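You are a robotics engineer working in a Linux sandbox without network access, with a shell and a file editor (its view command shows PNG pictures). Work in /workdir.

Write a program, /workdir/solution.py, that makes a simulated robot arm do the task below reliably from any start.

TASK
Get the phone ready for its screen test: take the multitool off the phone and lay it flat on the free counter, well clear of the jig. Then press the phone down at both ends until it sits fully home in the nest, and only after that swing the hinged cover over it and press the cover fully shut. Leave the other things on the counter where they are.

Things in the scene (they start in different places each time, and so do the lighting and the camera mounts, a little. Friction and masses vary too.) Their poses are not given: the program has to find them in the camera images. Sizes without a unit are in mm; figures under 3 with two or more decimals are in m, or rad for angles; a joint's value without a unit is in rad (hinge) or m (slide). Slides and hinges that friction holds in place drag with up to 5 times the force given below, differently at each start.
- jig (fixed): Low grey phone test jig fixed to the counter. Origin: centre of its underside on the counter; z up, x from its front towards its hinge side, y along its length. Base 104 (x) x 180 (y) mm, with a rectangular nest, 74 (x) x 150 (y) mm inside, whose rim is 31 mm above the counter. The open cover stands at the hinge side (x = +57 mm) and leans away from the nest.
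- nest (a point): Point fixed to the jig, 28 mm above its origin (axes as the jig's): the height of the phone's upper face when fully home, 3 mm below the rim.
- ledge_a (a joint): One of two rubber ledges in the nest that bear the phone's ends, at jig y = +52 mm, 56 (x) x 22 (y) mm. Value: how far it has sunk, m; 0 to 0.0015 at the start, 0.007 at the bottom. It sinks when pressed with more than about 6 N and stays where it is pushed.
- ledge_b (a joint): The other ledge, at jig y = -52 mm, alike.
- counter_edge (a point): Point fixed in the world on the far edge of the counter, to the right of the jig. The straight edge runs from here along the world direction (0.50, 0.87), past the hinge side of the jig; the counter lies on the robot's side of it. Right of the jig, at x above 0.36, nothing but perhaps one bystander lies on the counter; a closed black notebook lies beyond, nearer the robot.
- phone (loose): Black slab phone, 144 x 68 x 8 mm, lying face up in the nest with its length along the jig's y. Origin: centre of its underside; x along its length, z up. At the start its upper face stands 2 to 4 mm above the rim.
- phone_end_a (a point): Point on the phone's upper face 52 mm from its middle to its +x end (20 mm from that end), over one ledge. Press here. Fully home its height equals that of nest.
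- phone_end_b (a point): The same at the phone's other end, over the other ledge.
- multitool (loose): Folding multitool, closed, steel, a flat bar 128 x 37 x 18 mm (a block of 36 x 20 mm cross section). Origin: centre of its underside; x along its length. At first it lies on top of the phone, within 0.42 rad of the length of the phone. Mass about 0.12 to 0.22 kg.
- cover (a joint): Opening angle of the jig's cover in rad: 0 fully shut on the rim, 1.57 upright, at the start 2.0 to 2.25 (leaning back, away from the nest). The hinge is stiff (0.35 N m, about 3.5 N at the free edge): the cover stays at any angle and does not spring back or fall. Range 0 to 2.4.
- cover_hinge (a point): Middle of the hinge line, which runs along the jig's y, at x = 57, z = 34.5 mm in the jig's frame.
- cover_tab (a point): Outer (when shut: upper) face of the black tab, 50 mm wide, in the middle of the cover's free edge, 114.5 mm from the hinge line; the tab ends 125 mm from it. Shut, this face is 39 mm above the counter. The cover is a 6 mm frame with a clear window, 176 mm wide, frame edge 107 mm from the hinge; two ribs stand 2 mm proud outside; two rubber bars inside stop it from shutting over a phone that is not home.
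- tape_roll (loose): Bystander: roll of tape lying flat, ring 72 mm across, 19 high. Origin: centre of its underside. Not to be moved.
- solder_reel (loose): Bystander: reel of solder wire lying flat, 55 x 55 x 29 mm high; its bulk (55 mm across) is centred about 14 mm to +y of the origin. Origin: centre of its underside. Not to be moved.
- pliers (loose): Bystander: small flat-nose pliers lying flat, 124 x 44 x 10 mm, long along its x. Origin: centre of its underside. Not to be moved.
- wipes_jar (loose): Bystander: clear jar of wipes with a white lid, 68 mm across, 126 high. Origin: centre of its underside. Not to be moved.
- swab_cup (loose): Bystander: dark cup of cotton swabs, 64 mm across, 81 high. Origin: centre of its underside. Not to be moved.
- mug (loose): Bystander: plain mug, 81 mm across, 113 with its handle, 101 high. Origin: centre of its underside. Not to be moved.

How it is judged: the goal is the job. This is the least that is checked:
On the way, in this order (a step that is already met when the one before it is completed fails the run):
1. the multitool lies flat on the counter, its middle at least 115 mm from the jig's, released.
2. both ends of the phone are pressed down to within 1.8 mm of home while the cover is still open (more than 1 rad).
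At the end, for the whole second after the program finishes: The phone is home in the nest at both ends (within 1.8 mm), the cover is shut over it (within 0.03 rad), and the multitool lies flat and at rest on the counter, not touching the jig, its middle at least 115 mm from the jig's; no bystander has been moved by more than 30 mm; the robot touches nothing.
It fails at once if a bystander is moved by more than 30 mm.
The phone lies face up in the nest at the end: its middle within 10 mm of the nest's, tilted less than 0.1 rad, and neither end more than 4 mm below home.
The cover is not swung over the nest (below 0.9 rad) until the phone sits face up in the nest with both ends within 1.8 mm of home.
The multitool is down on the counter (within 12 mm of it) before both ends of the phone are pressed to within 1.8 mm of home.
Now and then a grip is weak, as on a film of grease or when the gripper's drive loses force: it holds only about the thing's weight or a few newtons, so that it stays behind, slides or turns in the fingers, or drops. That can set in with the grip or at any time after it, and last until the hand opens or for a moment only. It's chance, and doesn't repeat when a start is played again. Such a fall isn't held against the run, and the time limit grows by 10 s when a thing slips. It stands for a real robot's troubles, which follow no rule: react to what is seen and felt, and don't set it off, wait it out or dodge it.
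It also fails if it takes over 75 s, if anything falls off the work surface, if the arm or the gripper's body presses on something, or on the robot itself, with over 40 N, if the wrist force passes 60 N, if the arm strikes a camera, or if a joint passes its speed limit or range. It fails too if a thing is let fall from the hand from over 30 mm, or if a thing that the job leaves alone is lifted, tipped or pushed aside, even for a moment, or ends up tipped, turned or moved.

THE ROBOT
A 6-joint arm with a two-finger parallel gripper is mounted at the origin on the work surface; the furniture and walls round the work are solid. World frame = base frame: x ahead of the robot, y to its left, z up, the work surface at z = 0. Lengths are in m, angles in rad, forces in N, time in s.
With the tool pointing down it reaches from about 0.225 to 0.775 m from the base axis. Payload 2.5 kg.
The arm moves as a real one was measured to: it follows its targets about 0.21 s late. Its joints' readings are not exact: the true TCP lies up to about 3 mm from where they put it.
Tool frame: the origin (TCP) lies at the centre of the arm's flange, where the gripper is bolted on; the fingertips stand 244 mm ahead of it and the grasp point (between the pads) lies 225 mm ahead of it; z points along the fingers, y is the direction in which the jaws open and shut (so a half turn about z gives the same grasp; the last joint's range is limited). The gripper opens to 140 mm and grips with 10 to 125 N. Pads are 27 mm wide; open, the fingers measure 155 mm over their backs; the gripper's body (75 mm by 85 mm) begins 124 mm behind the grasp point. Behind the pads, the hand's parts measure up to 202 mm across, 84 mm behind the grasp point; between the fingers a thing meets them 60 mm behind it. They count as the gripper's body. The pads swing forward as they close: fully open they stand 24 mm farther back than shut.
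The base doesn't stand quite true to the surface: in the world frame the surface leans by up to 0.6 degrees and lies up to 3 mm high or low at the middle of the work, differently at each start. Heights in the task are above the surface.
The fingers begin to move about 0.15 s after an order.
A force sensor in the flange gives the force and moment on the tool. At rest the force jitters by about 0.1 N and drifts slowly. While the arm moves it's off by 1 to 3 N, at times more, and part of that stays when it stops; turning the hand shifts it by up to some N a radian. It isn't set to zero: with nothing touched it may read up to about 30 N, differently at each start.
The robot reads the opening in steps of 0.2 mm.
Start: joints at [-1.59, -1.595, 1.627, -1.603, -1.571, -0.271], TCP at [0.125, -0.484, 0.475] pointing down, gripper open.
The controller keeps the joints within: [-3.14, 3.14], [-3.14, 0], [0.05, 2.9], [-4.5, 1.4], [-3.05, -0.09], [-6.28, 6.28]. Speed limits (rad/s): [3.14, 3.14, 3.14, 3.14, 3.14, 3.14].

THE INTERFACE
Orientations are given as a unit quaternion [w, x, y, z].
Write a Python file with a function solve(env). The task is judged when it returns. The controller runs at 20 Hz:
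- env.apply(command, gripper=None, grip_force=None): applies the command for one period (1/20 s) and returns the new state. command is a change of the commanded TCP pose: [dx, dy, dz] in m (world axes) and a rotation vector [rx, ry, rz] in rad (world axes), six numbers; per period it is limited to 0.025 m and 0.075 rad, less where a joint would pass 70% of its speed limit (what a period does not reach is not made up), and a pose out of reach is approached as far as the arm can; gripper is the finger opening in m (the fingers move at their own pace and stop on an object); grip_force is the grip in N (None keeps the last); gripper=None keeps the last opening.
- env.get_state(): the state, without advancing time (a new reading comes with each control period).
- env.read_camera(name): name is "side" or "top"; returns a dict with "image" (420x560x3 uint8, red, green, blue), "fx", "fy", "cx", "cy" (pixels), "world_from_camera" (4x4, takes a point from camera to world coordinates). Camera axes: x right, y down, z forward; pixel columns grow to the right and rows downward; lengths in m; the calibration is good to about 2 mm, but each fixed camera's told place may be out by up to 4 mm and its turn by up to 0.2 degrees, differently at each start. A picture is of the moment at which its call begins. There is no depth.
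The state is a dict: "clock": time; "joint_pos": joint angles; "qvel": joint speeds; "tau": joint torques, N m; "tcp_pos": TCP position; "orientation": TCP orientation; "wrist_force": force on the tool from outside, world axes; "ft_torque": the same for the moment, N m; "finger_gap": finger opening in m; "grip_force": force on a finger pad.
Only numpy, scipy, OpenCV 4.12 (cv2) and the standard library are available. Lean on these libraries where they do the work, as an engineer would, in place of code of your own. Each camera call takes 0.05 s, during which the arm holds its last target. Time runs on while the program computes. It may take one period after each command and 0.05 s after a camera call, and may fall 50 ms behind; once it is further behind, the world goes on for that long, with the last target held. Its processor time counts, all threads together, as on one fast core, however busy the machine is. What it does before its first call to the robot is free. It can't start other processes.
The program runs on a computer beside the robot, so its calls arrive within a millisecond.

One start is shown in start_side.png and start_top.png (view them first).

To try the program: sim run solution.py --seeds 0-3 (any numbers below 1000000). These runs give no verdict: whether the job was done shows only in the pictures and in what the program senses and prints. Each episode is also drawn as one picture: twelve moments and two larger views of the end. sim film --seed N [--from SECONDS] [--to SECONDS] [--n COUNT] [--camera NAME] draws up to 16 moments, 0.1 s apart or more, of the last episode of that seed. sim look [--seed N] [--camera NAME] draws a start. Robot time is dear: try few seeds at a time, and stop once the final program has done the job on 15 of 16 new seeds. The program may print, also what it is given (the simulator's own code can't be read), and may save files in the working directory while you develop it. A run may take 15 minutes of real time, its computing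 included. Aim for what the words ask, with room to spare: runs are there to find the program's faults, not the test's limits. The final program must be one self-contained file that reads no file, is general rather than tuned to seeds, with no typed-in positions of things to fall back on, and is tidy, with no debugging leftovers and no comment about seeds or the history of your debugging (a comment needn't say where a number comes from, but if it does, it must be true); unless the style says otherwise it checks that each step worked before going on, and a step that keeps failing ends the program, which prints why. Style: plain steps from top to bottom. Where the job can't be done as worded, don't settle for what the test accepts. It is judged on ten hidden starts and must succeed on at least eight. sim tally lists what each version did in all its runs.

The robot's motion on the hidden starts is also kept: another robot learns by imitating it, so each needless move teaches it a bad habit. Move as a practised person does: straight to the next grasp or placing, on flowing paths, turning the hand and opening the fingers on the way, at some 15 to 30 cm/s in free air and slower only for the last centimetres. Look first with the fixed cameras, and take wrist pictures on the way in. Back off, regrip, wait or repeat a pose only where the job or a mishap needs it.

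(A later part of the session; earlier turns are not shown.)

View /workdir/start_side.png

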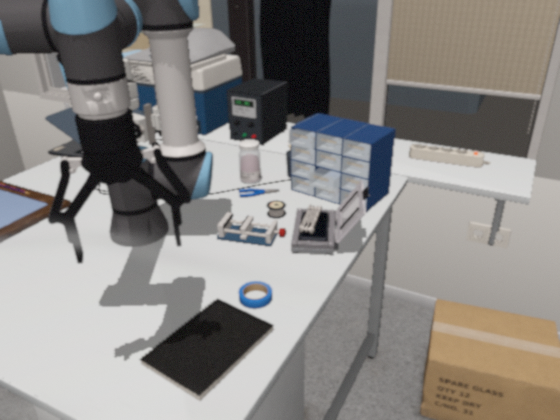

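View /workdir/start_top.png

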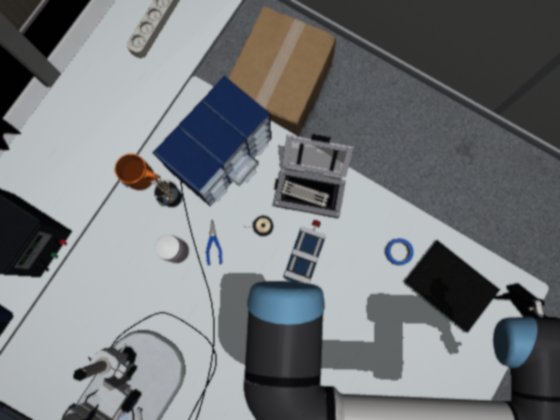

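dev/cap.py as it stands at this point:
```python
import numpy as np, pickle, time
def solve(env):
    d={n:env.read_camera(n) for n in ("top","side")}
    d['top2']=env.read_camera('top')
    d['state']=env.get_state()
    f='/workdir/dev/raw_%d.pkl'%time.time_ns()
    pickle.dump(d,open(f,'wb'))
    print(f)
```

```bash
cd /workdir; cat > dev/mot0.py <<'E'

class Arm:
    def __init__(self, env):
        self.env = env
        self.state = env.get_state()
        jaws = Rotation.from_quat(self.state["orientation"], scalar_first=True).apply([0, 1, 0])
        self.yaw = np.arctan2(jaws[1], jaws[0])
        self.target = self.tip
    @property
    def tip(self):
        return self.state["tcp_pos"] - [0, 0, TIP]
    @property
    def force(self): return self.state["wrist_force"]
    def step(self, target=None, yaw=None, **grip):
        target = self.target if target is None else np.array(target, float)
        yaw = self.yaw if yaw is None else yaw
        self.state = self.env.apply([*(target - self.target), 0, 0, yaw - self.yaw], **grip)
        self.target, self.yaw = target, yaw
    def wait(self, s, **g):
        for _ in range(round(s/DT)): self.step(**g)
    def glide(self, points, yaw=None, speed=.25, end=0.0, start=0.0, turn=(0.1,.85), **grip):
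        pts=np.array([self.target,*points]); k=min(3,len(pts)-1)
        knots=np.r_[[0]*k,np.linspace(0,1,len(pts)-k+1),[1]*k]
        path=interpolate.BSpline(knots,pts,k)(np.linspace(0,1,200))
        s=np.r_[0,np.cumsum(np.linalg.norm(np.diff(path,axis=0),axis=1))]
        y0=self.yaw; dy=0 if yaw is None else half_turn(yaw-y0)
        speed=min(speed,1.2*s[-1]*(turn[1]-turn[0])/(1.5*abs(dy)+1e-9))
        d=0;v=start
        while d<s[-1]:
            v=min(speed,v+.6*DT,np.sqrt(max(end,.01)**2+2*.4*(s[-1]-d)))
            d=min(s[-1],d+v*DT)
            f=np.clip((d/s[-1]-turn[0])/(turn[1]-turn[0]),0,1)
            self.step([np.interp(d,s,path[:,i]) for i in range(3)],y0+dy*f*f*(3-2*f),**grip)
    def touch(self,v,F,zmin,f0=None):
        f0=self.force[2] if f0 is None else f0
        while self.force[2]-f0<F and self.target[2]>zmin: self.step(self.target-[0,0,v*DT])

def solve(env):
    arm=Arm(env); v=View(env,'top'); jig,ang=find_jig(v); tool,_=find_tool_on_phone(v,jig); spot=find_free_spot(v,jig,tool)
    print(jig,ang,tool,spot)
    T=lambda z:np.array([tool[0],tool[1],z]); S=lambda z:np.array([spot[0],spot[1],z]); Jp=lambda *p:to_world(jig,p)
    env.mark('approach')
    arm.glide([Jp(-.06,-.03,.17),T(.13),T(.042)],tool[2],gripper=.066,grip_force=40,turn=(0,.75))
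    arm.wait(.2); env.mark('close')
    arm.wait(1.,gripper=0); env.mark('carry')
    arm.glide([T(.10),S(.11),S(.022)],spot[2],turn=(.2,.8),speed=.2,end=.01)
    arm.wait(.4); env.mark('lower')
    arm.touch(.01,5,-.003); env.mark('touched'); arm.wait(.5); env.mark('open')
    arm.wait(.8,gripper=.06)
    arm.glide([S(.10),Jp(0,-.052,.10),Jp(0,-.052,.044)],jig[2]+np.pi/2,turn=(.2,.85))
    arm.wait(.8,gripper=0); 
    for y in(-.052,.052):
        env.mark('press'); f0=arm.force[2]
        arm.touch(.005,33,.015); env.mark('hold'); arm.wait(.6)
        if y<0: arm.glide([Jp(0,y,.05),Jp(0,-y,.05),Jp(0,-y,.044)]); arm.wait(.4)
    z0=0
    def C(a):
        p=on_cover(a,TAB_END,0,TAB_FACE)-[0,0,.014] if a>np.pi/2 else on_cover(a,TAB_END-.014,0,TAB_FACE)
        return to_world(jig,p+[.0135,0,z0])
    env.mark('over')
    b=C(ang)+Jp(.016,0,0)-Jp(0,0,0)
    arm.glide([Jp(0,.04,.13),Jp(.06,0,.2),[b[0],b[1],.19],b])
    env.mark('swing')
    arm.glide([C(a) for a in np.linspace(ang,.1,20)],speed=.1)
    arm.wait(.4);env.mark('shut')
    arm.touch(.005,28,.025,f0); env.mark('hold');arm.wait(.6)
    arm.glide([arm.target+[0,0,.1],[.125,-.484,.231]],.25)
    arm.wait(.5)
    env.read_camera('top');env.read_camera('side')
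E
cat > dev/wrap.py <<'E'

_solve=solve
class _Env:
    def __init__(s,e): s.e=e;s.log=[];s.marks=[];s.pics=[];s.cmd=np.zeros(6)
    def get_state(s): return s.e.get_state()
    def apply(s,c,**k):
        st=s.e.apply(c,**k); s.cmd=s.cmd+c; s.log.append((s.cmd,k,st)); return st
    def read_camera(s,n):
        c=s.e.read_camera(n); s.pics.append((len(s.log),n,c)); return c
    def mark(s,m): s.marks.append((len(s.log),m))
def solve(env):
    import pickle,time
    e=_Env(env); s0=env.get_state()
    try: _solve(e)
    finally:
        f='/workdir/dev/raw_%d.pkl'%time.time_ns()
        pickle.dump(dict(s0=s0,log=e.log,marks=e.marks,pics=e.pics),open(f,'wb')); print(f)
E
cat > dev/go.sh <<'E'
#!/bin/bash
# go.sh seeds files...
cd /workdir; s=$1; shift; cat "$@" dev/wrap.py > dev/trial.py
sim run dev/trial.py --seeds $s | tee dev/log
python3 - <<'P'
import re,os
for s,f in re.findall(r'seed (\d+):.*?(/workdir/dev/raw_\d+.pkl)',open('dev/log').read(),re.S): os.rename(f,'dev/run_%s.pkl'%s)
P
E
cat > dev/show.py <<'E'
import pickle,sys,numpy as np
d=pickle.load(open('/workdir/dev/run_%s.pkl'%sys.argv[1],'rb'));a,b=float(sys.argv[2]),float(sys.argv[3]);n=int(sys.argv[4]) if len(sys.argv)>4 else 1
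m=dict(d['marks']);p0=d['s0']['tcp_pos']-[0,0,.244];f0=d['s0']['wrist_force']
for i,(c,k,s) in enumerate(d['log']):
    if a<=s['clock']<=b and (i%n==0 or i in m):
        print('%5.2f cmd %6.1f %6.1f %6.1f tip %6.1f %6.1f %6.2f F %5.1f %5.1f %5.1f gap %5.1f g %4.1f %s'%(s['clock'],*((p0+c[:3])*1e3),*((s['tcp_pos']-[0,0,.244])*1e3),*(s['wrist_force']-f0),s['finger_gap']*1e3,s['grip_force'],m.get(i,'')))
E
chmod +x dev/go.sh; dev/go.sh 0 dev/vis.py dev/mot0.py; python3 dev/show.py 0 0 99 2
```

```text
seed 0: ran (32.83 s, 0.18 s of it while the program computed)
  peaks (forces smoothed over 0.04 s; joint_speed as a share of its limit): {'wrist_N': 56.5, 'joint_speed': 0.54}
  printed:
    [ 0.45342414 -0.12630783 -0.89574263] 2.2500000000000004 [ 0.4676955  -0.11064977 -1.27847773] [ 0.295      -0.194      -2.02847773]
    /workdir/dev/raw_1799213577315121051.pkl
seed 0 drawn, picture: /workdir/pics/film_15_0.png
1 run
 0.28 cmd  125.4 -483.0  230.9 tip  124.6 -484.2 231.09 F   0.1  -0.3   0.1 gap 139.9 g  0.0 approach
 0.38 cmd  129.7 -476.9  229.9 tip  125.0 -483.7 231.01 F  -0.4  -0.5   0.1 gap 139.9 g  0.0 
 0.48 cmd  137.3 -465.9  228.1 tip  127.0 -480.8 230.46 F  -0.4  -1.0  -0.8 gap 117.6 g  0.0 
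 0.58 cmd  148.5 -450.1  225.6 tip  131.7 -474.2 229.45 F  -1.7  -0.6  -0.9 gap  92.6 g  0.0 
 0.68 cmd  161.6 -431.7  222.5 tip  139.6 -463.2 227.70 F  -1.6  -0.5  -0.1 gap  68.2 g  0.0 
 0.78 cmd  174.8 -413.3  219.3 tip  150.2 -448.5 225.34 F  -1.1  -0.2   0.2 gap  66.0 g  0.0 
 0.88 cmd  188.2 -395.0  216.1 tip  162.4 -431.7 222.59 F  -0.3  -1.1  -0.4 gap  66.0 g  0.0 
 0.98 cmd  201.6 -376.8  212.7 tip  175.4 -414.0 219.60 F   0.6  -1.0  -0.7 gap  66.0 g  0.0 
 1.08 cmd  215.2 -358.8  209.3 tip  188.6 -396.0 216.41 F   1.4  -0.2   0.2 gap  66.0 g  0.0 
 1.18 cmd  228.9 -340.8  205.7 tip  202.0 -377.9 213.04 F   2.6  -1.4  -0.2 gap  66.0 g  0.0 
 1.28 cmd  242.7 -323.0  202.1 tip  215.6 -359.9 209.59 F   2.2  -1.6   0.1 gap  66.0 g  0.0 
 1.38 cmd  256.6 -305.3  198.2 tip  229.3 -342.0 206.03 F   4.3  -1.1  -0.1 gap  66.0 g  0.0 
 1.48 cmd  270.8 -287.7  194.2 tip  243.1 -324.2 202.27 F   4.5  -2.8   0.3 gap  66.0 g  0.0 
 1.58 cmd  285.0 -270.4  190.0 tip  257.1 -306.5 198.41 F   5.3  -3.1   0.2 gap  66.0 g  0.0 
 1.68 cmd  299.5 -253.2  185.6 tip  271.2 -289.1 194.34 F   5.2  -4.7  -0.3 gap  66.0 g  0.0 
 1.78 cmd  314.2 -236.3  180.8 tip  285.4 -271.8 190.10 F   4.4  -5.0  -0.2 gap  66.0 g  0.0 
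 1.88 cmd  329.0 -219.7  175.7 tip  299.9 -254.8 185.66 F   6.6  -6.6  -0.3 gap  66.0 g  0.0 
 1.98 cmd  344.1 -203.5  170.2 tip  314.5 -238.0 180.87 F   6.4  -7.6  -0.2 gap  66.0 g  0.0 
 2.08 cmd  359.4 -187.6  164.2 tip  329.3 -221.5 175.81 F   6.3  -8.1   0.0 gap  66.0 g  0.0 
 2.18 cmd  375.0 -172.3  157.4 tip  344.3 -205.3 170.19 F   5.7  -8.3  -0.1 gap  66.0 g  0.0 
 2.28 cmd  390.8 -157.7  149.7 tip  359.6 -189.6 164.10 F   7.1  -8.0   0.3 gap  66.0 g  0.0 
 2.38 cmd  406.8 -144.1  140.7 tip  375.1 -174.4 157.28 F   6.0  -9.5  -0.5 gap  66.0 g  0.0 
 2.48 cmd  422.8 -131.9  129.9 tip  390.9 -160.0 149.48 F   6.1  -9.8  -0.3 gap  66.0 g  0.0 
 2.58 cmd  438.3 -121.7  116.5 tip  406.7 -146.6 140.29 F   6.5  -9.2   0.3 gap  66.0 g  0.0 
 2.68 cmd  452.0 -114.6   99.7 tip  422.4 -134.7 129.17 F   6.3  -9.6  -0.3 gap  66.0 g  0.0 
 2.78 cmd  461.3 -111.4   81.2 tip  437.3 -125.0 115.44 F   7.7  -9.0  -0.8 gap  66.0 g  0.0 
 2.88 cmd  465.7 -110.7   65.0 tip  449.7 -118.2  99.18 F   7.2  -9.7   0.4 gap  66.0 g  0.0 
 2.98 cmd  467.3 -110.6   52.5 tip  458.4 -114.2  82.49 F   6.9  -9.6   0.1 gap  66.0 g  0.0 
 3.08 cmd  467.7 -110.6   44.5 tip  463.4 -112.3  67.46 F   7.3  -8.8  -0.0 gap  66.0 g  0.0 
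 3.18 cmd  467.7 -110.6   42.0 tip  466.0 -111.4  55.64 F   6.7  -9.7  -0.6 gap  66.0 g  0.0 
 3.28 cmd  467.7 -110.6   42.0 tip  467.0 -111.0  48.08 F   6.5  -9.4  -0.3 gap  66.0 g  0.0 
 3.38 cmd  467.7 -110.6   42.0 tip  467.4 -110.8  44.58 F   6.5  -9.5  -0.3 gap  66.0 g  0.0 
 3.43 cmd  467.7 -110.6   42.0 tip  467.5 -110.7  43.58 F   6.3  -9.4  -0.1 gap  66.0 g  0.0 close
 3.48 cmd  467.7 -110.6   42.0 tip  467.6 -110.7  43.03 F   6.2  -9.1   0.3 gap  66.0 g  0.0 
 3.58 cmd  467.7 -110.6   42.0 tip  467.7 -110.7  42.44 F   6.3  -9.4   0.1 gap  56.2 g  0.0 
 3.68 cmd  467.7 -110.6   42.0 tip  467.7 -110.7  42.33 F   7.7 -10.8   4.5 gap  33.1 g 42.3 
 3.78 cmd  467.7 -110.6   42.0 tip  467.7 -110.7  42.34 F   5.3  -9.3   4.9 gap  33.1 g 42.5 
 3.88 cmd  467.7 -110.6   42.0 tip  467.7 -110.7  42.37 F   5.2  -9.0   5.4 gap  33.1 g 42.5 
 3.98 cmd  467.7 -110.6   42.0 tip  467.7 -110.7  42.33 F   5.2  -9.0   5.6 gap  33.1 g 42.5 
 4.08 cmd  467.7 -110.6   42.0 tip  467.7 -110.7  42.31 F   4.9  -8.9   5.6 gap  33.1 g 42.5 
 4.18 cmd  467.7 -110.6   42.0 tip  467.7 -110.7  42.35 F   5.0  -8.9   5.5 gap  33.1 g 42.5 
 4.28 cmd  467.7 -110.6   42.0 tip  467.7 -110.7  42.35 F   5.0  -8.9   5.4 gap  33.1 g 42.5 
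 4.38 cmd  467.7 -110.6   42.0 tip  467.7 -110.7  42.36 F   5.1  -9.1   5.7 gap  33.1 g 42.5 
 4.43 cmd  467.7 -110.7   43.5 tip  467.7 -110.7  42.33 F   5.0  -8.7   5.7 gap  33.1 g 42.5 carry
 4.48 cmd  467.3 -110.8   46.5 tip  467.7 -110.7  42.39 F   6.7  -9.6   0.6 gap  33.1 g 42.1 
 4.58 cmd  463.9 -112.5   56.2 tip  467.5 -110.8  43.85 F   6.9  -9.2  -2.4 gap  33.1 g 41.9 
 4.68 cmd  454.4 -117.1   67.2 tip  465.9 -111.5  49.14 F   6.9  -9.8  -2.1 gap  33.1 g 41.9 
 4.78 cmd  442.3 -122.9   74.9 tip  461.0 -114.1  57.52 F   7.0  -9.2  -2.4 gap  33.1 g 41.9 
 4.88 cmd  429.1 -129.3   80.3 tip  452.4 -118.3  66.14 F   7.5  -9.3  -1.5 gap  33.1 g 41.9 
 4.98 cmd  415.5 -135.9   83.9 tip  441.4 -123.7  73.42 F   7.9  -9.5  -1.3 gap  33.1 g 41.9 
 5.08 cmd  401.6 -142.6   86.0 tip  428.9 -129.9  78.99 F   7.0  -9.4  -2.2 gap  33.1 g 41.9 
 5.18 cmd  387.6 -149.3   86.8 tip  415.6 -136.3  82.77 F   6.7 -11.1  -2.1 gap  33.1 g 41.9 
 5.28 cmd  373.5 -156.1   86.3 tip  401.9 -143.0  85.06 F   7.2 -11.1  -2.0 gap  33.1 g 41.9 
 5.38 cmd  359.6 -162.8   84.5 tip  388.0 -149.7  86.01 F   6.4 -11.0  -1.4 gap  33.1 g 41.9 
 5.48 cmd  345.9 -169.4   81.2 tip  374.1 -156.4  85.55 F   5.7 -12.9  -1.6 gap  33.1 g 41.9 
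 5.58 cmd  332.6 -175.9   76.2 tip  360.2 -163.1  83.73 F   4.8 -13.2  -1.0 gap  33.1 g 41.9 
 5.68 cmd  320.1 -181.9   69.1 tip  346.6 -169.7  80.34 F   5.1 -13.5  -0.8 gap  33.1 g 41.9 
 5.78 cmd  309.1 -187.2   59.5 tip  333.6 -175.9  75.15 F   4.7 -15.1  -0.7 gap  33.1 g 41.9 
 5.88 cmd  300.6 -191.3   47.2 tip  321.5 -181.8  67.82 F   4.0 -15.4  -0.3 gap  33.1 g 41.9 
 5.98 cmd  296.3 -193.4   34.7 tip  311.1 -186.8  58.08 F   3.7 -14.2  -0.6 gap  33.1 g 41.9 
 6.08 cmd  295.1 -193.9   25.7 tip  303.5 -190.4  46.73 F   3.3 -14.2  -2.0 gap  33.1 g 41.9 
 6.18 cmd  295.0 -194.0   22.0 tip  299.0 -192.5  36.18 F   3.3 -15.0  -1.3 gap  33.1 g 41.9 
 6.28 cmd  295.0 -194.0   22.0 tip  296.7 -193.4  28.62 F   2.9 -14.7  -2.1 gap  33.1 g 41.9 
 6.38 cmd  295.0 -194.0   22.0 tip  295.7 -193.7  24.75 F   3.7 -14.8  -1.6 gap  33.1 g 41.9 
 6.48 cmd  295.0 -194.0   22.0 tip  295.3 -193.9  23.08 F   3.4 -14.7  -1.3 gap  33.1 g 41.9 
 6.58 cmd  295.0 -194.0   22.0 tip  295.1 -193.9  22.39 F   3.7 -14.6  -1.2 gap  33.1 g 41.9 
 6.63 cmd  295.0 -194.0   21.5 tip  295.1 -193.9  22.22 F   3.5 -14.5  -1.1 gap  33.1 g 41.9 lower
 6.68 cmd  295.0 -194.0   21.0 tip  295.0 -194.0  22.08 F   3.9 -14.6  -1.2 gap  33.1 g 41.9 
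 6.78 cmd  295.0 -194.0   20.0 tip  295.0 -194.0  21.57 F   3.3 -14.5  -1.2 gap  33.1 g 41.9 
 6.88 cmd  295.0 -194.0   19.0 tip  295.0 -194.0  20.82 F   3.5 -14.4  -1.3 gap  33.1 g 41.9 
 6.98 cmd  295.0 -194.0   18.0 tip  295.0 -194.0  19.90 F   3.3 -14.5  -1.1 gap  33.1 g 41.9 
 7.08 cmd  295.0 -194.0   17.0 tip  295.0 -194.0  18.95 F   3.7 -14.7  -1.5 gap  33.1 g 41.9 
 7.18 cmd  295.0 -194.0   16.0 tip  295.0 -194.0  17.98 F   3.3 -14.3  -1.1 gap  33.1 g 41.9 
 7.28 cmd  295.0 -194.0   15.0 tip  295.0 -194.0  16.98 F   4.0 -14.5  -1.3 gap  33.1 g 41.9 
 7.38 cmd  295.0 -194.0   14.0 tip  295.0 -194.0  15.97 F   3.9 -15.1  -1.3 gap  33.1 g 41.9 
 7.48 cmd  295.0 -194.0   13.0 tip  295.0 -194.0  14.96 F   4.0 -14.8  -1.5 gap  33.1 g 41.9 
 7.58 cmd  295.0 -194.0   12.0 tip  295.0 -194.0  13.99 F   4.2 -14.6  -1.4 gap  33.1 g 41.9 
 7.68 cmd  295.0 -194.0   11.0 tip  295.0 -194.0  12.96 F   3.6 -14.6  -1.3 gap  33.1 g 41.9 
 7.78 cmd  295.0 -194.0   10.0 tip  295.0 -194.0  11.98 F   4.0 -14.2  -1.9 gap  33.1 g 41.9 
 7.88 cmd  295.0 -194.0    9.0 tip  295.0 -194.0  10.99 F   3.8 -14.9  -1.0 gap  33.1 g 41.9 
 7.98 cmd  295.0 -194.0    8.0 tip  295.0 -194.0  10.00 F   3.7 -14.9  -1.4 gap  33.1 g 41.9 
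 8.08 cmd  295.0 -194.0    7.0 tip  295.0 -194.0   8.98 F   4.0 -14.4  -1.3 gap  33.1 g 41.9 
 8.18 cmd  295.0 -194.0    6.0 tip  295.0 -194.0   7.98 F   4.0 -14.7   0.2 gap  33.1 g 42.0 
 8.28 cmd  295.0 -194.0    5.5 tip  295.0 -194.0   7.17 F   1.6 -10.8  16.4 gap  33.1 g 43.5 touched
 8.38 cmd  295.0 -194.0    5.5 tip  295.2 -194.3   7.08 F  -1.0  -9.3  30.9 gap  33.1 g 44.7 
 8.48 cmd  295.0 -194.0    5.5 tip  295.2 -194.4   7.00 F  -1.8  -8.4  37.3 gap  33.1 g 45.3 
 8.58 cmd  295.0 -194.0    5.5 tip  295.3 -194.4   6.99 F  -2.3  -7.5  39.6 gap  33.1 g 45.5 
 8.68 cmd  295.0 -194.0    5.5 tip  295.3 -194.4   6.97 F  -2.6  -7.7  40.5 gap  33.1 g 45.6 
 8.78 cmd  295.0 -194.0    5.5 tip  295.3 -194.4   6.99 F  -2.4  -7.5  40.9 gap  33.1 g 45.6 open
 8.88 cmd  295.0 -194.0    5.5 tip  295.3 -194.4   6.99 F  -2.6  -7.6  41.0 gap  33.1 g 45.6 
 8.98 cmd  295.0 -194.0    5.5 tip  295.0 -194.0   5.68 F   3.2 -15.2   0.4 gap  55.7 g  0.0 
 9.08 cmd  295.0 -194.0    5.5 tip  295.0 -194.0   5.56 F   3.0 -15.2   0.2 gap  60.0 g  0.0 
 9.18 cmd  295.0 -194.0    5.5 tip  295.0 -194.0   5.53 F   3.1 -15.2   0.2 gap  60.0 g  0.0 
 9.28 cmd  295.0 -194.0    5.5 tip  295.0 -194.0   5.53 F   3.3 -15.2   0.2 gap  60.0 g  0.0 
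 9.38 cmd  295.0 -194.0    5.5 tip  295.0 -194.0   5.54 F   3.5 -15.0   0.0 gap  60.0 g  0.0 
 9.48 cmd  295.0 -194.0    5.5 tip  295.0 -194.0   5.52 F   3.4 -15.2   0.2 gap  60.0 g  0.0 
 9.58 cmd  295.0 -194.0    7.0 tip  295.0 -194.0   5.50 F   3.3 -15.3   0.1 gap  60.0 g  0.0 
 9.68 cmd  295.4 -193.9   14.5 tip  295.0 -194.0   6.16 F   3.6 -15.4  -0.4 gap  60.0 g  0.0 
 9.78 cmd  297.5 -193.3   27.8 tip  295.2 -193.9   9.68 F   3.3 -15.1  -1.2 gap  60.0 g  0.0 
 9.88 cmd  304.2 -191.3   45.9 tip  296.3 -193.7  17.75 F   2.8 -15.3  -1.4 gap  60.0 g  0.0 
 9.98 cmd  317.5 -187.3   63.4 tip  300.0 -192.9  30.55 F   2.2 -14.5  -1.6 gap  60.0 g  0.0 
10.08 cmd  335.4 -181.9   75.5 tip  308.0 -190.8  46.14 F   2.7 -14.4  -0.4 gap  60.0 g  0.0 
10.18 cmd  356.0 -175.8   81.5 tip  320.8 -187.2  60.78 F   1.9 -14.6  -0.0 gap  60.0 g  0.0 
10.28 cmd  377.4 -169.4   81.0 tip  337.4 -182.3  71.74 F   1.3 -15.9   0.2 gap  60.0 g  0.0 
10.38 cmd  395.7 -163.9   74.1 tip  356.5 -176.7  77.47 F   1.0 -16.2   0.1 gap  60.0 g  0.0 
10.48 cmd  407.0 -160.5   63.4 tip  375.6 -171.0  77.13 F   1.4 -16.3   0.9 gap  60.0 g  0.0 
10.58 cmd  411.8 -159.1   52.8 tip  391.5 -166.1  71.48 F   1.0 -16.3   0.9 gap  60.0 g  0.0 
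10.68 cmd  412.8 -158.8   45.5 tip  402.4 -162.5  62.81 F   1.4 -16.2   0.9 gap  60.0 g  0.0 
10.78 cmd  412.8 -158.8   44.0 tip  408.3 -160.5  54.27 F   0.1 -16.8   0.0 gap  60.0 g  0.0 
10.88 cmd  412.8 -158.8   44.0 tip  411.0 -159.5  48.58 F   0.3 -16.3   0.2 gap  60.0 g  0.0 
10.98 cmd  412.8 -158.8   44.0 tip  412.1 -159.1  45.97 F   0.6 -16.5  -0.3 gap  37.7 g  0.0 
11.08 cmd  412.8 -158.8   44.0 tip  412.5 -158.9  44.79 F   0.2 -16.7  -0.5 gap  12.7 g  0.0 
11.18 cmd  412.8 -158.8   44.0 tip  412.7 -158.9  44.33 F   0.0 -16.5  -0.3 gap   0.0 g  0.0 
11.28 cmd  412.8 -158.8   44.0 tip  412.8 -158.8  44.15 F  -0.1 -16.7  -0.3 gap   0.0 g  0.0 
11.38 cmd  412.8 -158.8   44.0 tip  412.8 -158.8  44.07 F  -0.5 -16.6  -0.2 gap   0.0 g  0.0 
11.48 cmd  412.8 -158.8   44.0 tip  412.8 -158.8  44.05 F  -0.3 -16.4  -0.3 gap   0.0 g  0.0 
11.58 cmd  412.8 -158.8   43.8 tip  412.8 -158.8  44.01 F  -0.1 -16.7  -0.3 gap   0.0 g  0.0 press
11.68 cmd  412.8 -158.8   43.3 tip  412.8 -158.8  43.93 F  -0.1 -16.4   0.2 gap   0.0 g  0.0 
11.78 cmd  412.8 -158.8   42.8 tip  412.8 -158.8  43.61 F   0.4 -16.6  -0.1 gap   0.0 g  0.0 
11.88 cmd  412.8 -158.8   42.3 tip  412.9 -158.8  43.23 F   0.0 -16.6  -0.2 gap   0.0 g  0.0 
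11.98 cmd  412.8 -158.8   41.8 tip  412.8 -158.8  42.79 F   0.6 -16.5   0.1 gap   0.0 g  0.0 
12.08 cmd  412.8 -158.8   41.3 tip  412.8 -158.8  42.29 F   0.3 -16.6   0.1 gap   0.0 g  0.0 
12.18 cmd  412.8 -158.8   40.8 tip  412.8 -158.8  41.80 F   0.3 -16.3  -0.0 gap   0.0 g  0.0 
12.28 cmd  412.8 -158.8   40.3 tip  412.9 -158.8  41.29 F   0.1 -16.3  -0.0 gap   0.0 g  0.0 
12.38 cmd  412.8 -158.8   39.8 tip  412.8 -158.8  40.79 F  -0.1 -15.9   0.4 gap   0.0 g  0.0 
12.48 cmd  412.8 -158.8   39.3 tip  412.8 -158.8  40.29 F   0.4 -16.2   0.4 gap   0.0 g  0.0 
12.58 cmd  412.8 -158.8   38.8 tip  412.8 -158.8  39.79 F   0.6 -16.1   0.2 gap   0.0 g  0.0 
12.68 cmd  412.8 -158.8   38.3 tip  412.8 -158.8  39.28 F   0.4 -16.3   0.1 gap   0.0 g  0.0 
12.78 cmd  412.8 -158.8   37.8 tip  412.8 -158.8  38.80 F   0.4 -16.0   0.4 gap   0.0 g  0.0 
12.88 cmd  412.8 -158.8   37.3 tip  412.8 -158.8  38.31 F   0.5 -16.2   0.4 gap   0.0 g  0.0 
12.98 cmd  412.8 -158.8   36.8 tip  412.8 -158.8  37.82 F   0.4 -16.5   0.5 gap   0.0 g  0.0 
13.08 cmd  412.8 -158.8   36.3 tip  412.8 -158.8  37.28 F   0.7 -16.3   0.7 gap   0.0 g  0.0 
13.18 cmd  412.8 -158.8   35.8 tip  412.8 -158.8  36.78 F   0.4 -16.2   0.4 gap   0.0 g  0.0 
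13.28 cmd  412.8 -158.8   35.3 tip  412.9 -158.8  36.31 F   0.2 -16.9   0.2 gap   0.0 g  0.0 
13.38 cmd  412.8 -158.8   34.8 tip  412.9 -158.8  35.85 F   0.1 -16.4   0.8 gap   0.0 g  0.4 
13.48 cmd  412.8 -158.8   34.3 tip  412.8 -158.8  35.51 F  -3.0 -14.0   8.6 gap  -0.0 g  4.2 
13.58 cmd  412.8 -158.8   33.8 tip  412.8 -158.8  35.05 F  -2.9 -14.2   8.9 gap  -0.0 g  4.2 
13.68 cmd  412.8 -158.8   33.3 tip  412.8 -158.8  34.61 F  -2.8 -14.4   8.8 gap  -0.0 g  4.3 
13.78 cmd  412.8 -158.8   32.8 tip  412.8 -158.8  34.10 F  -2.9 -14.4   8.9 gap  -0.0 g  4.3 
13.88 cmd  412.8 -158.8   32.3 tip  412.8 -158.8  33.60 F  -3.1 -14.6   8.8 gap  -0.0 g  4.3 
13.98 cmd  412.8 -158.8   31.8 tip  412.8 -158.8  33.13 F  -3.6 -14.6   9.4 gap  -0.0 g  4.4 
14.08 cmd  412.8 -158.8   31.3 tip  412.8 -158.8  32.58 F  -3.7 -14.7   9.3 gap  -0.0 g  4.4 
14.18 cmd  412.8 -158.8   30.8 tip  412.8 -158.8  32.07 F  -3.7 -14.9   9.3 gap  -0.0 g  4.4 
14.28 cmd  412.8 -158.8   30.3 tip  412.8 -158.8  31.59 F  -4.2 -15.0   9.1 gap  -0.0 g  4.5 
14.38 cmd  412.8 -158.8   29.8 tip  412.8 -158.8  31.07 F  -4.2 -15.5   9.0 gap  -0.0 g  4.5 
14.48 cmd  412.8 -158.8   29.3 tip  412.8 -158.9  30.60 F  -4.3 -15.5   9.3 gap  -0.0 g  4.5 
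14.58 cmd  412.8 -158.8   28.8 tip  412.8 -158.9  30.31 F  -7.3 -12.7  19.5 gap  -0.0 g  9.8 
14.68 cmd  412.8 -158.8   28.3 tip  412.8 -158.8  30.13 F -10.6 -10.2  28.8 gap  -0.0 g 14.5 
14.78 cmd  412.8 -158.8   28.0 tip  412.8 -158.8  29.96 F -13.9  -7.7  38.8 gap  -0.0 g 19.4 hold
14.88 cmd  412.8 -158.8   28.0 tip  412.8 -158.7  29.79 F -16.7  -5.9  45.8 gap  -0.0 g 23.0 
14.98 cmd  412.8 -158.8   28.0 tip  412.8 -158.7  29.79 F -17.9  -4.9  49.0 gap  -0.0 g 24.5 
15.08 cmd  412.8 -158.8   28.0 tip  412.8 -158.7  29.80 F -18.5  -4.4  50.3 gap  -0.0 g 25.2 
15.18 cmd  412.8 -158.8   28.0 tip  412.8 -158.7  29.80 F -18.6  -4.4  50.8 gap  -0.0 g 25.4 
15.28 cmd  412.8 -158.8   28.0 tip  412.8 -158.7  29.76 F -18.4  -4.4  51.0 gap  -0.0 g 25.5 
15.38 cmd  413.0 -158.7   29.5 tip  412.8 -158.7  29.76 F -18.8  -4.6  50.8 gap  -0.0 g 25.5 
< truncated lines 163-166 >
...8.3 -122.4   46.9 tip  429.4 -146.0  40.29 F  -0.1 -16.7  -0.3 gap  -0.0 g  0.0 
15.88 cmd  472.6 -111.0   47.4 tip  443.1 -135.4  43.85 F   0.5 -16.6  -0.2 gap  -0.0 g  0.0 
15.98 cmd  483.5 -102.3   47.0 tip  457.5 -123.9  45.95 F   0.2 -16.3  -0.1 gap  -0.0 g  0.0 
16.08 cmd  490.9  -96.3   45.8 tip  470.5 -113.4  46.73 F   1.0 -16.5  -0.2 gap  -0.0 g  0.0 
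16.18 cmd  494.0  -93.8   44.0 tip  480.9 -104.8  46.51 F   0.6 -16.8   0.3 gap  -0.0 g  0.0 
16.28 cmd  494.0  -93.8   44.0 tip  487.9  -99.0  45.51 F   0.1 -16.3  -0.6 gap   0.0 g  0.0 
16.38 cmd  494.0  -93.8   44.0 tip  491.4  -96.0  44.72 F  -0.1 -16.6  -0.2 gap  -0.0 g  0.0 
16.48 cmd  494.0  -93.8   44.0 tip  493.0  -94.7  44.29 F   0.6 -16.6  -0.4 gap  -0.0 g  0.0 
16.58 cmd  494.0  -93.8   44.0 tip  493.6  -94.2  44.10 F   0.3 -16.4  -0.2 gap  -0.0 g  0.0 
16.63 cmd  494.0  -93.8   43.8 tip  493.8  -94.0  44.08 F   0.1 -16.5  -0.2 gap  -0.0 g  0.0 press
16.68 cmd  494.0  -93.8   43.5 tip  493.9  -93.9  44.04 F  -0.1 -16.3  -0.5 gap  -0.0 g  0.0 
16.78 cmd  494.0  -93.8   43.0 tip  494.0  -93.9  43.83 F  -0.0 -16.5  -0.3 gap  -0.0 g  0.0 
16.88 cmd  494.0  -93.8   42.5 tip  494.0  -93.8  43.44 F   0.5 -16.6  -0.0 gap  -0.0 g  0.0 
16.98 cmd  494.0  -93.8   42.0 tip  494.0  -93.8  43.01 F   0.5 -16.5   0.2 gap  -0.0 g  0.0 
17.08 cmd  494.0  -93.8   41.5 tip  494.0  -93.8  42.51 F   0.3 -16.5   0.5 gap  -0.0 g  0.0 
17.18 cmd  494.0  -93.8   41.0 tip  494.0  -93.8  42.06 F   0.1 -16.5   0.1 gap  -0.0 g  0.0 
17.28 cmd  494.0  -93.8   40.5 tip  494.0  -93.8  41.52 F   0.3 -16.4   0.1 gap  -0.0 g  0.0 
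17.38 cmd  494.0  -93.8   40.0 tip  494.0  -93.8  41.05 F   0.5 -16.9   0.1 gap  -0.0 g  0.0 
17.48 cmd  494.0  -93.8   39.5 tip  494.0  -93.8  40.54 F   0.1 -16.9  -0.4 gap  -0.0 g  0.0 
17.58 cmd  494.0  -93.8   39.0 tip  494.0  -93.8  40.03 F  -0.1 -16.8  -0.2 gap  -0.0 g  0.0 
17.68 cmd  494.0  -93.8   38.5 tip  494.0  -93.8  39.56 F  -0.5 -16.6  -0.3 gap  -0.0 g  0.0 
17.78 cmd  494.0  -93.8   38.0 tip  494.0  -93.8  39.07 F  -0.1 -16.5  -0.0 gap  -0.0 g  0.0 
17.88 cmd  494.0  -93.8   37.5 tip  494.0  -93.8  38.54 F  -0.1 -16.2  -0.2 gap  -0.0 g  0.0 
17.98 cmd  494.0  -93.8   37.0 tip  494.0  -93.8  38.04 F   0.0 -16.3   0.1 gap  -0.0 g  0.0 
18.08 cmd  494.0  -93.8   36.5 tip  494.0  -93.8  37.71 F  -0.6 -15.3   4.6 gap  -0.0 g  2.2 
18.18 cmd  494.0  -93.8   36.0 tip  494.1  -93.7  37.30 F  -0.1 -14.7   4.8 gap   0.0 g  2.4 
18.28 cmd  494.0  -93.8   35.5 tip  494.1  -93.7  36.90 F   0.4 -13.6   6.3 gap   0.0 g  3.2 
18.38 cmd  494.0  -93.8   35.0 tip  494.1  -93.7  36.53 F  -1.1 -12.8  10.1 gap   0.0 g  4.9 
18.48 cmd  494.0  -93.8   34.5 tip  494.1  -93.6  36.07 F  -1.4 -13.3  10.0 gap   0.0 g  4.9 
18.58 cmd  494.0  -93.8   34.0 tip  494.1  -93.6  35.57 F  -1.3 -13.2  10.4 gap   0.0 g  4.9 
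18.68 cmd  494.0  -93.8   33.5 tip  494.1  -93.6  35.06 F  -1.7 -12.7  10.2 gap   0.0 g  4.9 
18.78 cmd  494.0  -93.8   33.0 tip  494.1  -93.6  34.61 F  -1.5 -12.6  10.1 gap   0.0 g  4.9 
18.88 cmd  494.0  -93.8   32.5 tip  494.1  -93.6  34.06 F  -1.1 -13.0  10.2 gap   0.0 g  4.9 
18.98 cmd  494.0  -93.8   32.0 tip  494.1  -93.6  33.56 F  -1.1 -13.2   9.9 gap   0.0 g  4.9 
19.08 cmd  494.0  -93.8   31.5 tip  494.1  -93.6  33.07 F  -1.3 -13.0  10.0 gap   0.0 g  4.9 
19.18 cmd  494.0  -93.8   31.0 tip  494.1  -93.6  32.58 F  -1.5 -13.0  10.3 gap   0.0 g  4.9 
19.28 cmd  494.0  -93.8   30.5 tip  494.1  -93.6  32.08 F  -1.6 -12.7  10.0 gap   0.0 g  4.9 
19.38 cmd  494.0  -93.8   30.0 tip  494.1  -93.6  31.58 F  -1.7 -12.6   9.9 gap   0.0 g  4.9 
19.48 cmd  494.0  -93.8   29.5 tip  494.1  -93.6  31.06 F  -1.5 -12.6   9.6 gap   0.0 g  4.9 
19.58 cmd  494.0  -93.8   29.0 tip  494.1  -93.6  30.54 F  -0.9 -12.4  10.0 gap   0.0 g  4.9 
19.68 cmd  494.0  -93.8   28.5 tip  494.1  -93.6  30.05 F  -1.4 -12.2  10.8 gap   0.0 g  5.1 
19.78 cmd  494.0  -93.8   28.0 tip  494.1  -93.6  29.85 F  -5.5 -10.1  22.6 gap   0.0 g 11.0 
19.88 cmd  494.0  -93.8   27.5 tip  494.1  -93.5  29.76 F -10.0  -8.4  32.2 gap   0.0 g 15.8 
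19.98 cmd  494.0  -93.8   27.3 tip  494.1  -93.5  29.67 F -14.1  -7.0  41.8 gap   0.0 g 20.6 hold
20.08 cmd  494.0  -93.8   27.3 tip  494.1  -93.5  29.58 F -16.9  -5.5  48.2 gap   0.0 g 23.8 
20.18 cmd  494.0  -93.8   27.3 tip  494.0  -93.4  29.57 F -17.8  -5.0  50.8 gap   0.0 g 25.1 
20.28 cmd  494.0  -93.8   27.3 tip  494.0  -93.4  29.59 F -18.7  -5.0  51.9 gap   0.0 g 25.6 
20.38 cmd  494.0  -93.8   27.3 tip  494.0  -93.4  29.57 F -18.6  -4.7  52.3 gap   0.0 g 25.8 
20.48 cmd  494.0  -93.8   27.3 tip  494.0  -93.4  29.56 F -18.7  -4.8  52.3 gap   0.0 g 25.9 
20.58 cmd  493.9  -93.9   28.7 tip  494.0  -93.4  29.54 F -18.7  -4.6  52.4 gap   0.0 g 25.9 over
20.68 cmd  493.2  -94.6   36.2 tip  493.9  -93.5  29.82 F  -8.6  -9.2  26.1 gap   0.0 g 12.8 
20.78 cmd  492.1  -96.0   49.6 tip  493.6  -94.0  31.80 F  -0.2 -16.4  -1.0 gap   0.0 g  0.0 
20.88 cmd  490.7  -99.0   68.8 tip  493.0  -95.0  39.50 F   0.2 -16.3  -1.5 gap   0.0 g  0.0 
20.98 cmd  489.4 -104.4   92.6 tip  492.1  -96.9  52.91 F   0.1 -16.9  -1.1 gap   0.0 g  0.0 
21.08 cmd  488.9 -112.7  116.2 tip  491.2 -100.5  71.38 F   0.7 -16.7  -1.1 gap   0.0 g  0.0 
21.18 cmd  489.9 -124.3  138.2 tip  490.6 -106.4  92.82 F   0.3 -16.0  -0.4 gap   0.0 g  0.0 
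21.28 cmd  493.0 -140.0  157.3 tip  490.6 -115.0 114.94 F   0.0 -14.4  -0.2 gap   0.0 g  0.0 
21.38 cmd  499.1 -159.3  171.9 tip  492.1 -126.9 135.88 F  -0.5 -15.4  -0.3 gap   0.0 g  0.0 
21.48 cmd  508.3 -180.5  181.5 tip  495.7 -142.2 154.04 F  -0.4 -15.7   0.1 gap   0.0 g  0.0 
21.58 cmd  520.1 -201.9  186.4 tip  501.8 -160.4 168.29 F  -0.8 -15.3   0.1 gap   0.0 g  0.0 
21.68 cmd  533.4 -222.9  184.9 tip  510.7 -180.3 178.16 F  -0.1 -15.4   0.5 gap   0.0 g  0.0 
21.78 cmd  546.0 -241.0  174.0 tip  521.7 -200.9 182.74 F   0.3 -15.2   0.9 gap   0.0 g  0.0 
21.88 cmd  553.8 -251.5  156.8 tip  533.6 -220.5 180.15 F   0.6 -16.5   1.6 gap   0.0 g  0.0 
21.98 cmd  557.2 -255.9  140.2 tip  544.0 -236.4 170.09 F   0.2 -17.0   1.0 gap   0.0 g  0.0 
22.08 cmd  558.4 -257.5  127.2 tip  551.1 -247.0 156.00 F   0.9 -17.2   0.6 gap   0.0 g  0.0 
22.18 cmd  558.7 -257.8  118.4 tip  555.2 -252.9 141.70 F   0.7 -16.5  -0.8 gap   0.0 g  0.0 
22.28 cmd  558.7 -257.9  114.9 tip  557.3 -255.8 129.81 F   0.4 -16.3  -0.2 gap   0.0 g  0.0 
22.33 cmd  557.8 -256.7  115.0 tip  557.8 -256.6 125.28 F   1.0 -16.1  -0.2 gap   0.0 g  0.0 swing
22.38 cmd  555.9 -254.4  115.1 tip  558.1 -257.0 121.78 F   0.6 -16.1  -0.5 gap   0.0 g  0.0 
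22.48 cmd  550.1 -247.0  116.4 tip  557.3 -256.0 117.82 F   0.4 -17.2   0.0 gap   0.0 g  0.0 
22.58 cmd  544.3 -239.9  120.4 tip  554.2 -252.1 116.70 F   0.3 -16.9  -0.3 gap   0.0 g  0.0 
22.68 cmd  539.2 -233.4  126.0 tip  549.6 -246.4 118.11 F   0.5 -16.9  -0.6 gap   0.0 g  0.0 
22.78 cmd  533.8 -226.7  131.0 tip  544.6 -240.3 121.70 F   4.5 -21.3  -2.4 gap   0.0 g  3.4 
22.88 cmd  528.1 -219.6  135.3 tip  539.5 -234.1 126.77 F   7.7 -24.7   0.7 gap  -0.0 g  5.5 
22.98 cmd  522.3 -212.3  138.8 tip  534.1 -227.5 131.73 F   6.8 -26.4   3.5 gap  -0.0 g  6.0 
23.08 cmd  516.3 -204.8  141.6 tip  528.5 -220.5 136.13 F   7.1 -27.2   6.5 gap  -0.0 g  6.2 
23.18 cmd  510.2 -197.2  143.7 tip  522.7 -213.3 139.84 F   5.7 -27.3   8.6 gap  -0.0 g  6.2 
23.28 cmd  504.0 -189.5  144.9 tip  516.7 -205.8 142.81 F   5.6 -28.2  11.0 gap  -0.0 g  6.0 
23.38 cmd  497.7 -181.7  145.3 tip  510.5 -198.1 144.82 F   5.1 -26.6   9.8 gap  -0.0 g  5.3 
23.48 cmd  491.5 -173.9  144.9 tip  504.4 -190.3 145.84 F   4.9 -25.2   8.9 gap  -0.0 g  4.7 
23.58 cmd  485.3 -166.1  143.6 tip  498.2 -182.5 146.13 F   5.2 -25.0   8.1 gap   0.0 g  4.5 
23.68 cmd  479.2 -158.5  141.4 tip  492.0 -174.7 145.83 F   2.7 -24.7  10.1 gap   0.0 g  4.8 
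23.78 cmd  473.3 -151.1  138.4 tip  485.8 -167.0 144.51 F   4.2 -23.9  10.6 gap  -0.0 g  4.7 
23.88 cmd  467.5 -143.9  134.4 tip  479.7 -159.4 142.32 F   2.7 -23.4  11.0 gap  -0.0 g  4.7 
23.98 cmd  462.0 -137.0  129.7 tip  473.8 -152.0 139.24 F   2.3 -23.1  11.6 gap  -0.0 g  4.7 
24.08 cmd  456.8 -130.5  124.2 tip  468.1 -144.8 135.28 F   1.4 -22.0  11.3 gap  -0.0 g  4.6 
24.18 cmd  451.9 -124.4  118.0 tip  462.6 -137.9 130.59 F   0.1 -21.0  13.2 gap  -0.0 g  4.7 
24.28 cmd  447.4 -118.8  111.1 tip  457.4 -131.4 125.06 F  -0.1 -19.9  13.1 gap  -0.0 g  4.6 
24.38 cmd  443.3 -113.6  103.5 tip  452.5 -125.2 118.80 F  -2.0 -19.3  12.9 gap  -0.0 g  4.6 
24.48 cmd  439.6 -109.1   95.4 tip  448.0 -119.6 111.80 F  -2.6 -18.3  12.6 gap  -0.0 g  4.6 
24.58 cmd  436.4 -105.1   86.9 tip  443.9 -114.4 104.25 F  -2.8 -17.4  13.3 gap  -0.0 g  4.5 
24.68 cmd  433.7 -101.7   77.8 tip  440.2 -109.8  96.10 F  -4.4 -15.9  12.9 gap  -0.0 g  4.5 
24.78 cmd  431.6  -99.0   68.4 tip  437.0 -105.8  87.43 F  -5.3 -15.5  12.4 gap  -0.0 g  4.5 
24.88 cmd  429.9  -97.0   58.8 tip  434.3 -102.4  78.33 F  -5.1 -15.0  11.6 gap  -0.0 g  4.5 
24.98 cmd  428.9  -95.7   51.6 tip  432.1  -99.7  68.98 F  -4.7 -15.7  10.5 gap  -0.0 g  4.4 
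25.08 cmd  428.7  -95.5   50.1 tip  430.6  -97.7  60.54 F  -2.9 -16.1   8.0 gap  -0.0 g  4.2 
25.18 cmd  428.7  -95.5   50.1 tip  429.6  -96.6  55.07 F  -1.3 -18.7   7.6 gap  -0.0 g  4.1 
25.28 cmd  428.7  -95.5   50.1 tip  429.2  -96.1  52.55 F  -0.1 -20.0   8.4 gap  -0.0 g  4.1 
25.38 cmd  428.7  -95.5   50.1 tip  429.0  -95.9  51.51 F   0.3 -19.8   8.1 gap  -0.0 g  4.2 
25.48 cmd  428.7  -95.5   49.8 tip  429.0  -95.8  51.07 F   0.4 -19.9   8.6 gap  -0.0 g  4.2 shut
25.58 cmd  428.7  -95.5   49.3 tip  428.9  -95.8  50.78 F   0.6 -19.9   8.3 gap  -0.0 g  4.2 
25.68 cmd  428.7  -95.5   48.8 tip  428.9  -95.8  50.46 F  -0.0 -19.6   8.6 gap  -0.0 g  4.2 
25.78 cmd  428.7  -95.5   48.3 tip  428.9  -95.8  49.97 F   0.1 -19.3   9.1 gap  -0.0 g  4.2 
25.88 cmd  428.7  -95.5   47.8 tip  428.9  -95.7  49.45 F  -0.3 -19.2   8.8 gap  -0.0 g  4.2 
25.98 cmd  428.7  -95.5   47.3 tip  428.9  -95.7  48.95 F  -0.5 -19.0   9.3 gap  -0.0 g  4.2 
26.08 cmd  428.7  -95.5   46.8 tip  428.9  -95.7  48.45 F  -0.8 -18.7   9.2 gap  -0.0 g  4.2 
26.18 cmd  428.7  -95.5   46.3 tip  428.9  -95.7  47.96 F  -0.8 -18.6   8.9 gap  -0.0 g  4.2 
26.28 cmd  428.7  -95.5   45.8 tip  428.8  -95.7  47.39 F  -1.2 -18.2   8.6 gap  -0.0 g  4.3 
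26.38 cmd  428.7  -95.5   45.3 tip  428.8  -95.7  46.89 F  -1.7 -18.6   8.5 gap  -0.0 g  4.3 
26.48 cmd  428.7  -95.5   44.8 tip  428.8  -95.7  46.38 F  -1.5 -18.2   8.9 gap  -0.0 g  4.3 
26.58 cmd  428.7  -95.5   44.3 tip  428.8  -95.7  45.86 F  -2.0 -17.9   8.8 gap  -0.0 g  4.3 
26.68 cmd  428.7  -95.5   43.8 tip  428.8  -95.6  45.34 F  -2.1 -17.6   8.6 gap  -0.0 g  4.3 
26.78 cmd  428.7  -95.5   43.3 tip  428.8  -95.6  44.85 F  -1.7 -18.0   8.8 gap  -0.0 g  4.3 
26.88 cmd  428.7  -95.5   42.8 tip  428.8  -95.6  44.34 F  -2.3 -17.5   8.8 gap  -0.0 g  4.3 
26.98 cmd  428.7  -95.5   42.3 tip  428.8  -95.6  43.79 F  -2.4 -17.4   8.7 gap  -0.0 g  4.3 
27.08 cmd  428.7  -95.5   41.8 tip  428.8  -95.6  43.30 F  -2.1 -17.1   8.7 gap  -0.0 g  4.3 
27.18 cmd  428.7  -95.5   41.3 tip  428.8  -95.6  42.78 F  -2.1 -16.7   8.9 gap  -0.0 g  4.3 
27.28 cmd  428.7  -95.5   40.8 tip  428.8  -95.5  42.27 F  -2.1 -16.4   8.6 gap  -0.0 g  4.3 
27.38 cmd  428.7  -95.5   40.3 tip  428.8  -95.6  41.77 F  -2.4 -16.3   8.8 gap  -0.0 g  4.4 
27.48 cmd  428.7  -95.5   39.8 tip  428.8  -95.6  41.26 F  -2.6 -16.1   9.3 gap  -0.0 g  4.4 
27.58 cmd  428.7  -95.5   39.3 tip  428.7  -95.6  40.75 F  -3.8 -15.1  14.3 gap  -0.0 g  6.9 
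27.68 cmd  428.7  -95.5   38.8 tip  428.8  -95.5  40.62 F  -9.0 -12.4  26.0 gap  -0.0 g 13.0 
27.78 cmd  428.7  -95.5   38.6 tip  428.7  -95.5  40.47 F -13.6  -9.9  37.6 gap   0.0 g 18.6 hold
27.88 cmd  428.7  -95.5   38.6 tip  428.7  -95.4  40.40 F -16.9  -8.4  45.0 gap   0.0 g 22.4 
27.98 cmd  428.7  -95.5   38.6 tip  428.7  -95.4  40.40 F -18.5  -7.9  48.3 gap   0.0 g 24.0 
28.08 cmd  428.7  -95.5   38.6 tip  428.7  -95.4  40.34 F -18.5  -7.5  49.6 gap   0.0 g 24.7 
28.18 cmd  428.7  -95.5   38.6 tip  428.7  -95.4  40.37 F -19.0  -7.4  50.2 gap   0.0 g 24.9 
28.28 cmd  428.7  -95.5   38.6 tip  428.7  -95.4  40.37 F -19.4  -7.2  50.5 gap   0.0 g 25.0 
28.38 cmd  428.7  -95.5   40.1 tip  428.7  -95.3  40.35 F -19.2  -7.4  50.4 gap   0.0 g 25.1 
28.48 cmd  428.1  -96.3   47.5 tip  428.6  -95.4  40.67 F  -9.3 -12.8  22.4 gap  -0.0 g 11.1 
28.58 cmd  425.2 -100.0   60.1 tip  428.4  -95.8  43.01 F   0.9 -16.0  -1.7 gap   0.0 g  0.0 
28.68 cmd  418.1 -109.1   75.7 tip  427.1  -97.8  50.51 F   0.8 -15.5  -0.9 gap   0.0 g  0.0 
28.78 cmd  406.7 -123.6   91.8 tip  423.2 -103.0  62.22 F   0.3 -15.8  -0.5 gap   0.0 g  0.0 
28.88 cmd  393.9 -140.1  105.5 tip  416.1 -112.7  76.40 F  -0.1 -16.4  -0.4 gap   0.0 g  0.0 
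28.98 cmd  380.3 -157.5  117.2 tip  406.0 -126.0  90.78 F   1.4 -15.8  -0.6 gap   0.0 g  0.0 
29.08 cmd  366.3 -175.4  127.7 tip  394.1 -141.6 104.02 F   0.4 -15.9   0.3 gap   0.0 g  0.0 
29.18 cmd  352.0 -193.6  137.2 tip  381.0 -158.5 115.89 F   0.5 -16.5  -0.2 gap   0.0 g  0.0 
29.28 cmd  337.6 -212.1  145.8 tip  367.3 -176.0 126.55 F  -1.0 -16.8  -0.6 gap   0.0 g  0.0 
29.38 cmd  323.0 -230.7  153.9 tip  353.2 -194.1 136.19 F  -0.3 -16.7  -0.1 gap  -0.0 g  0.0 
29.48 cmd  308.4 -249.5  161.5 tip  338.9 -212.4 145.02 F  -0.3 -15.7  -0.2 gap   0.0 g  0.0 
29.58 cmd  293.6 -268.3  168.6 tip  324.4 -230.9 153.22 F  -1.5 -15.8  -0.6 gap  -0.0 g  0.0 
29.68 cmd  278.8 -287.3  175.4 tip  309.8 -249.6 160.86 F  -1.4 -15.9  -1.0 gap   0.0 g  0.0 
29.78 cmd  263.9 -306.3  181.8 tip  295.1 -268.4 168.03 F  -1.7 -14.8   0.7 gap  -0.0 g  0.0 
29.88 cmd  249.0 -325.4  188.0 tip  280.3 -287.3 174.80 F  -1.2 -16.3  -0.7 gap  -0.0 g  0.0 
29.98 cmd  234.0 -344.6  193.9 tip  265.5 -306.2 181.37 F  -1.0 -15.5  -0.5 gap  -0.0 g  0.0 
30.08 cmd  219.0 -363.7  199.5 tip  250.6 -325.3 187.57 F  -1.8 -16.2  -0.2 gap  -0.0 g  0.0 
30.18 cmd  204.0 -383.0  205.0 tip  235.6 -344.3 193.55 F  -2.5 -16.8   0.6 gap  -0.0 g  0.0 
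30.28 cmd  188.9 -402.2  210.3 tip  220.6 -363.5 199.28 F  -1.9 -15.8  -0.0 gap  -0.0 g  0.0 
30.38 cmd  173.9 -421.5  215.4 tip  205.6 -382.7 204.81 F  -2.4 -15.6  -0.8 gap   0.0 g  0.0 
30.48 cmd  159.3 -440.2  220.2 tip  190.6 -401.9 210.18 F  -3.1 -15.9  -0.0 gap  -0.0 g  0.0 
30.58 cmd  147.0 -455.8  224.2 tip  175.7 -420.8 215.25 F  -2.7 -17.0  -0.3 gap  -0.0 g  0.0 
30.68 cmd  137.3 -468.2  227.2 tip  161.8 -438.4 219.84 F  -3.7 -16.6   0.4 gap  -0.0 g  0.0 
30.78 cmd  130.2 -477.3  229.4 tip  149.7 -453.4 223.64 F  -3.1 -15.6  -0.2 gap  -0.0 g  0.0 
30.88 cmd  125.9 -482.9  230.7 tip  140.0 -465.7 226.63 F  -3.8 -16.7  -0.1 gap  -0.0 g  0.0 
30.98 cmd  125.0 -484.0  231.0 tip  132.7 -474.6 228.75 F  -3.2 -16.7   0.3 gap  -0.0 g  0.0 
31.08 cmd  125.0 -484.0  231.0 tip  128.4 -479.9 229.98 F  -3.4 -16.5   0.0 gap  -0.0 g  0.0 
31.18 cmd  125.0 -484.0  231.0 tip  126.4 -482.3 230.60 F  -3.0 -16.2  -0.2 gap  -0.0 g  0.0 
31.28 cmd  125.0 -484.0  231.0 tip  125.6 -483.3 230.83 F  -2.7 -16.0  -0.5 gap  -0.0 g  0.0 
31.38 cmd  125.0 -484.0  231.0 tip  125.2 -483.7 230.94 F  -2.8 -15.9  -0.3 gap  -0.0 g  0.0
```

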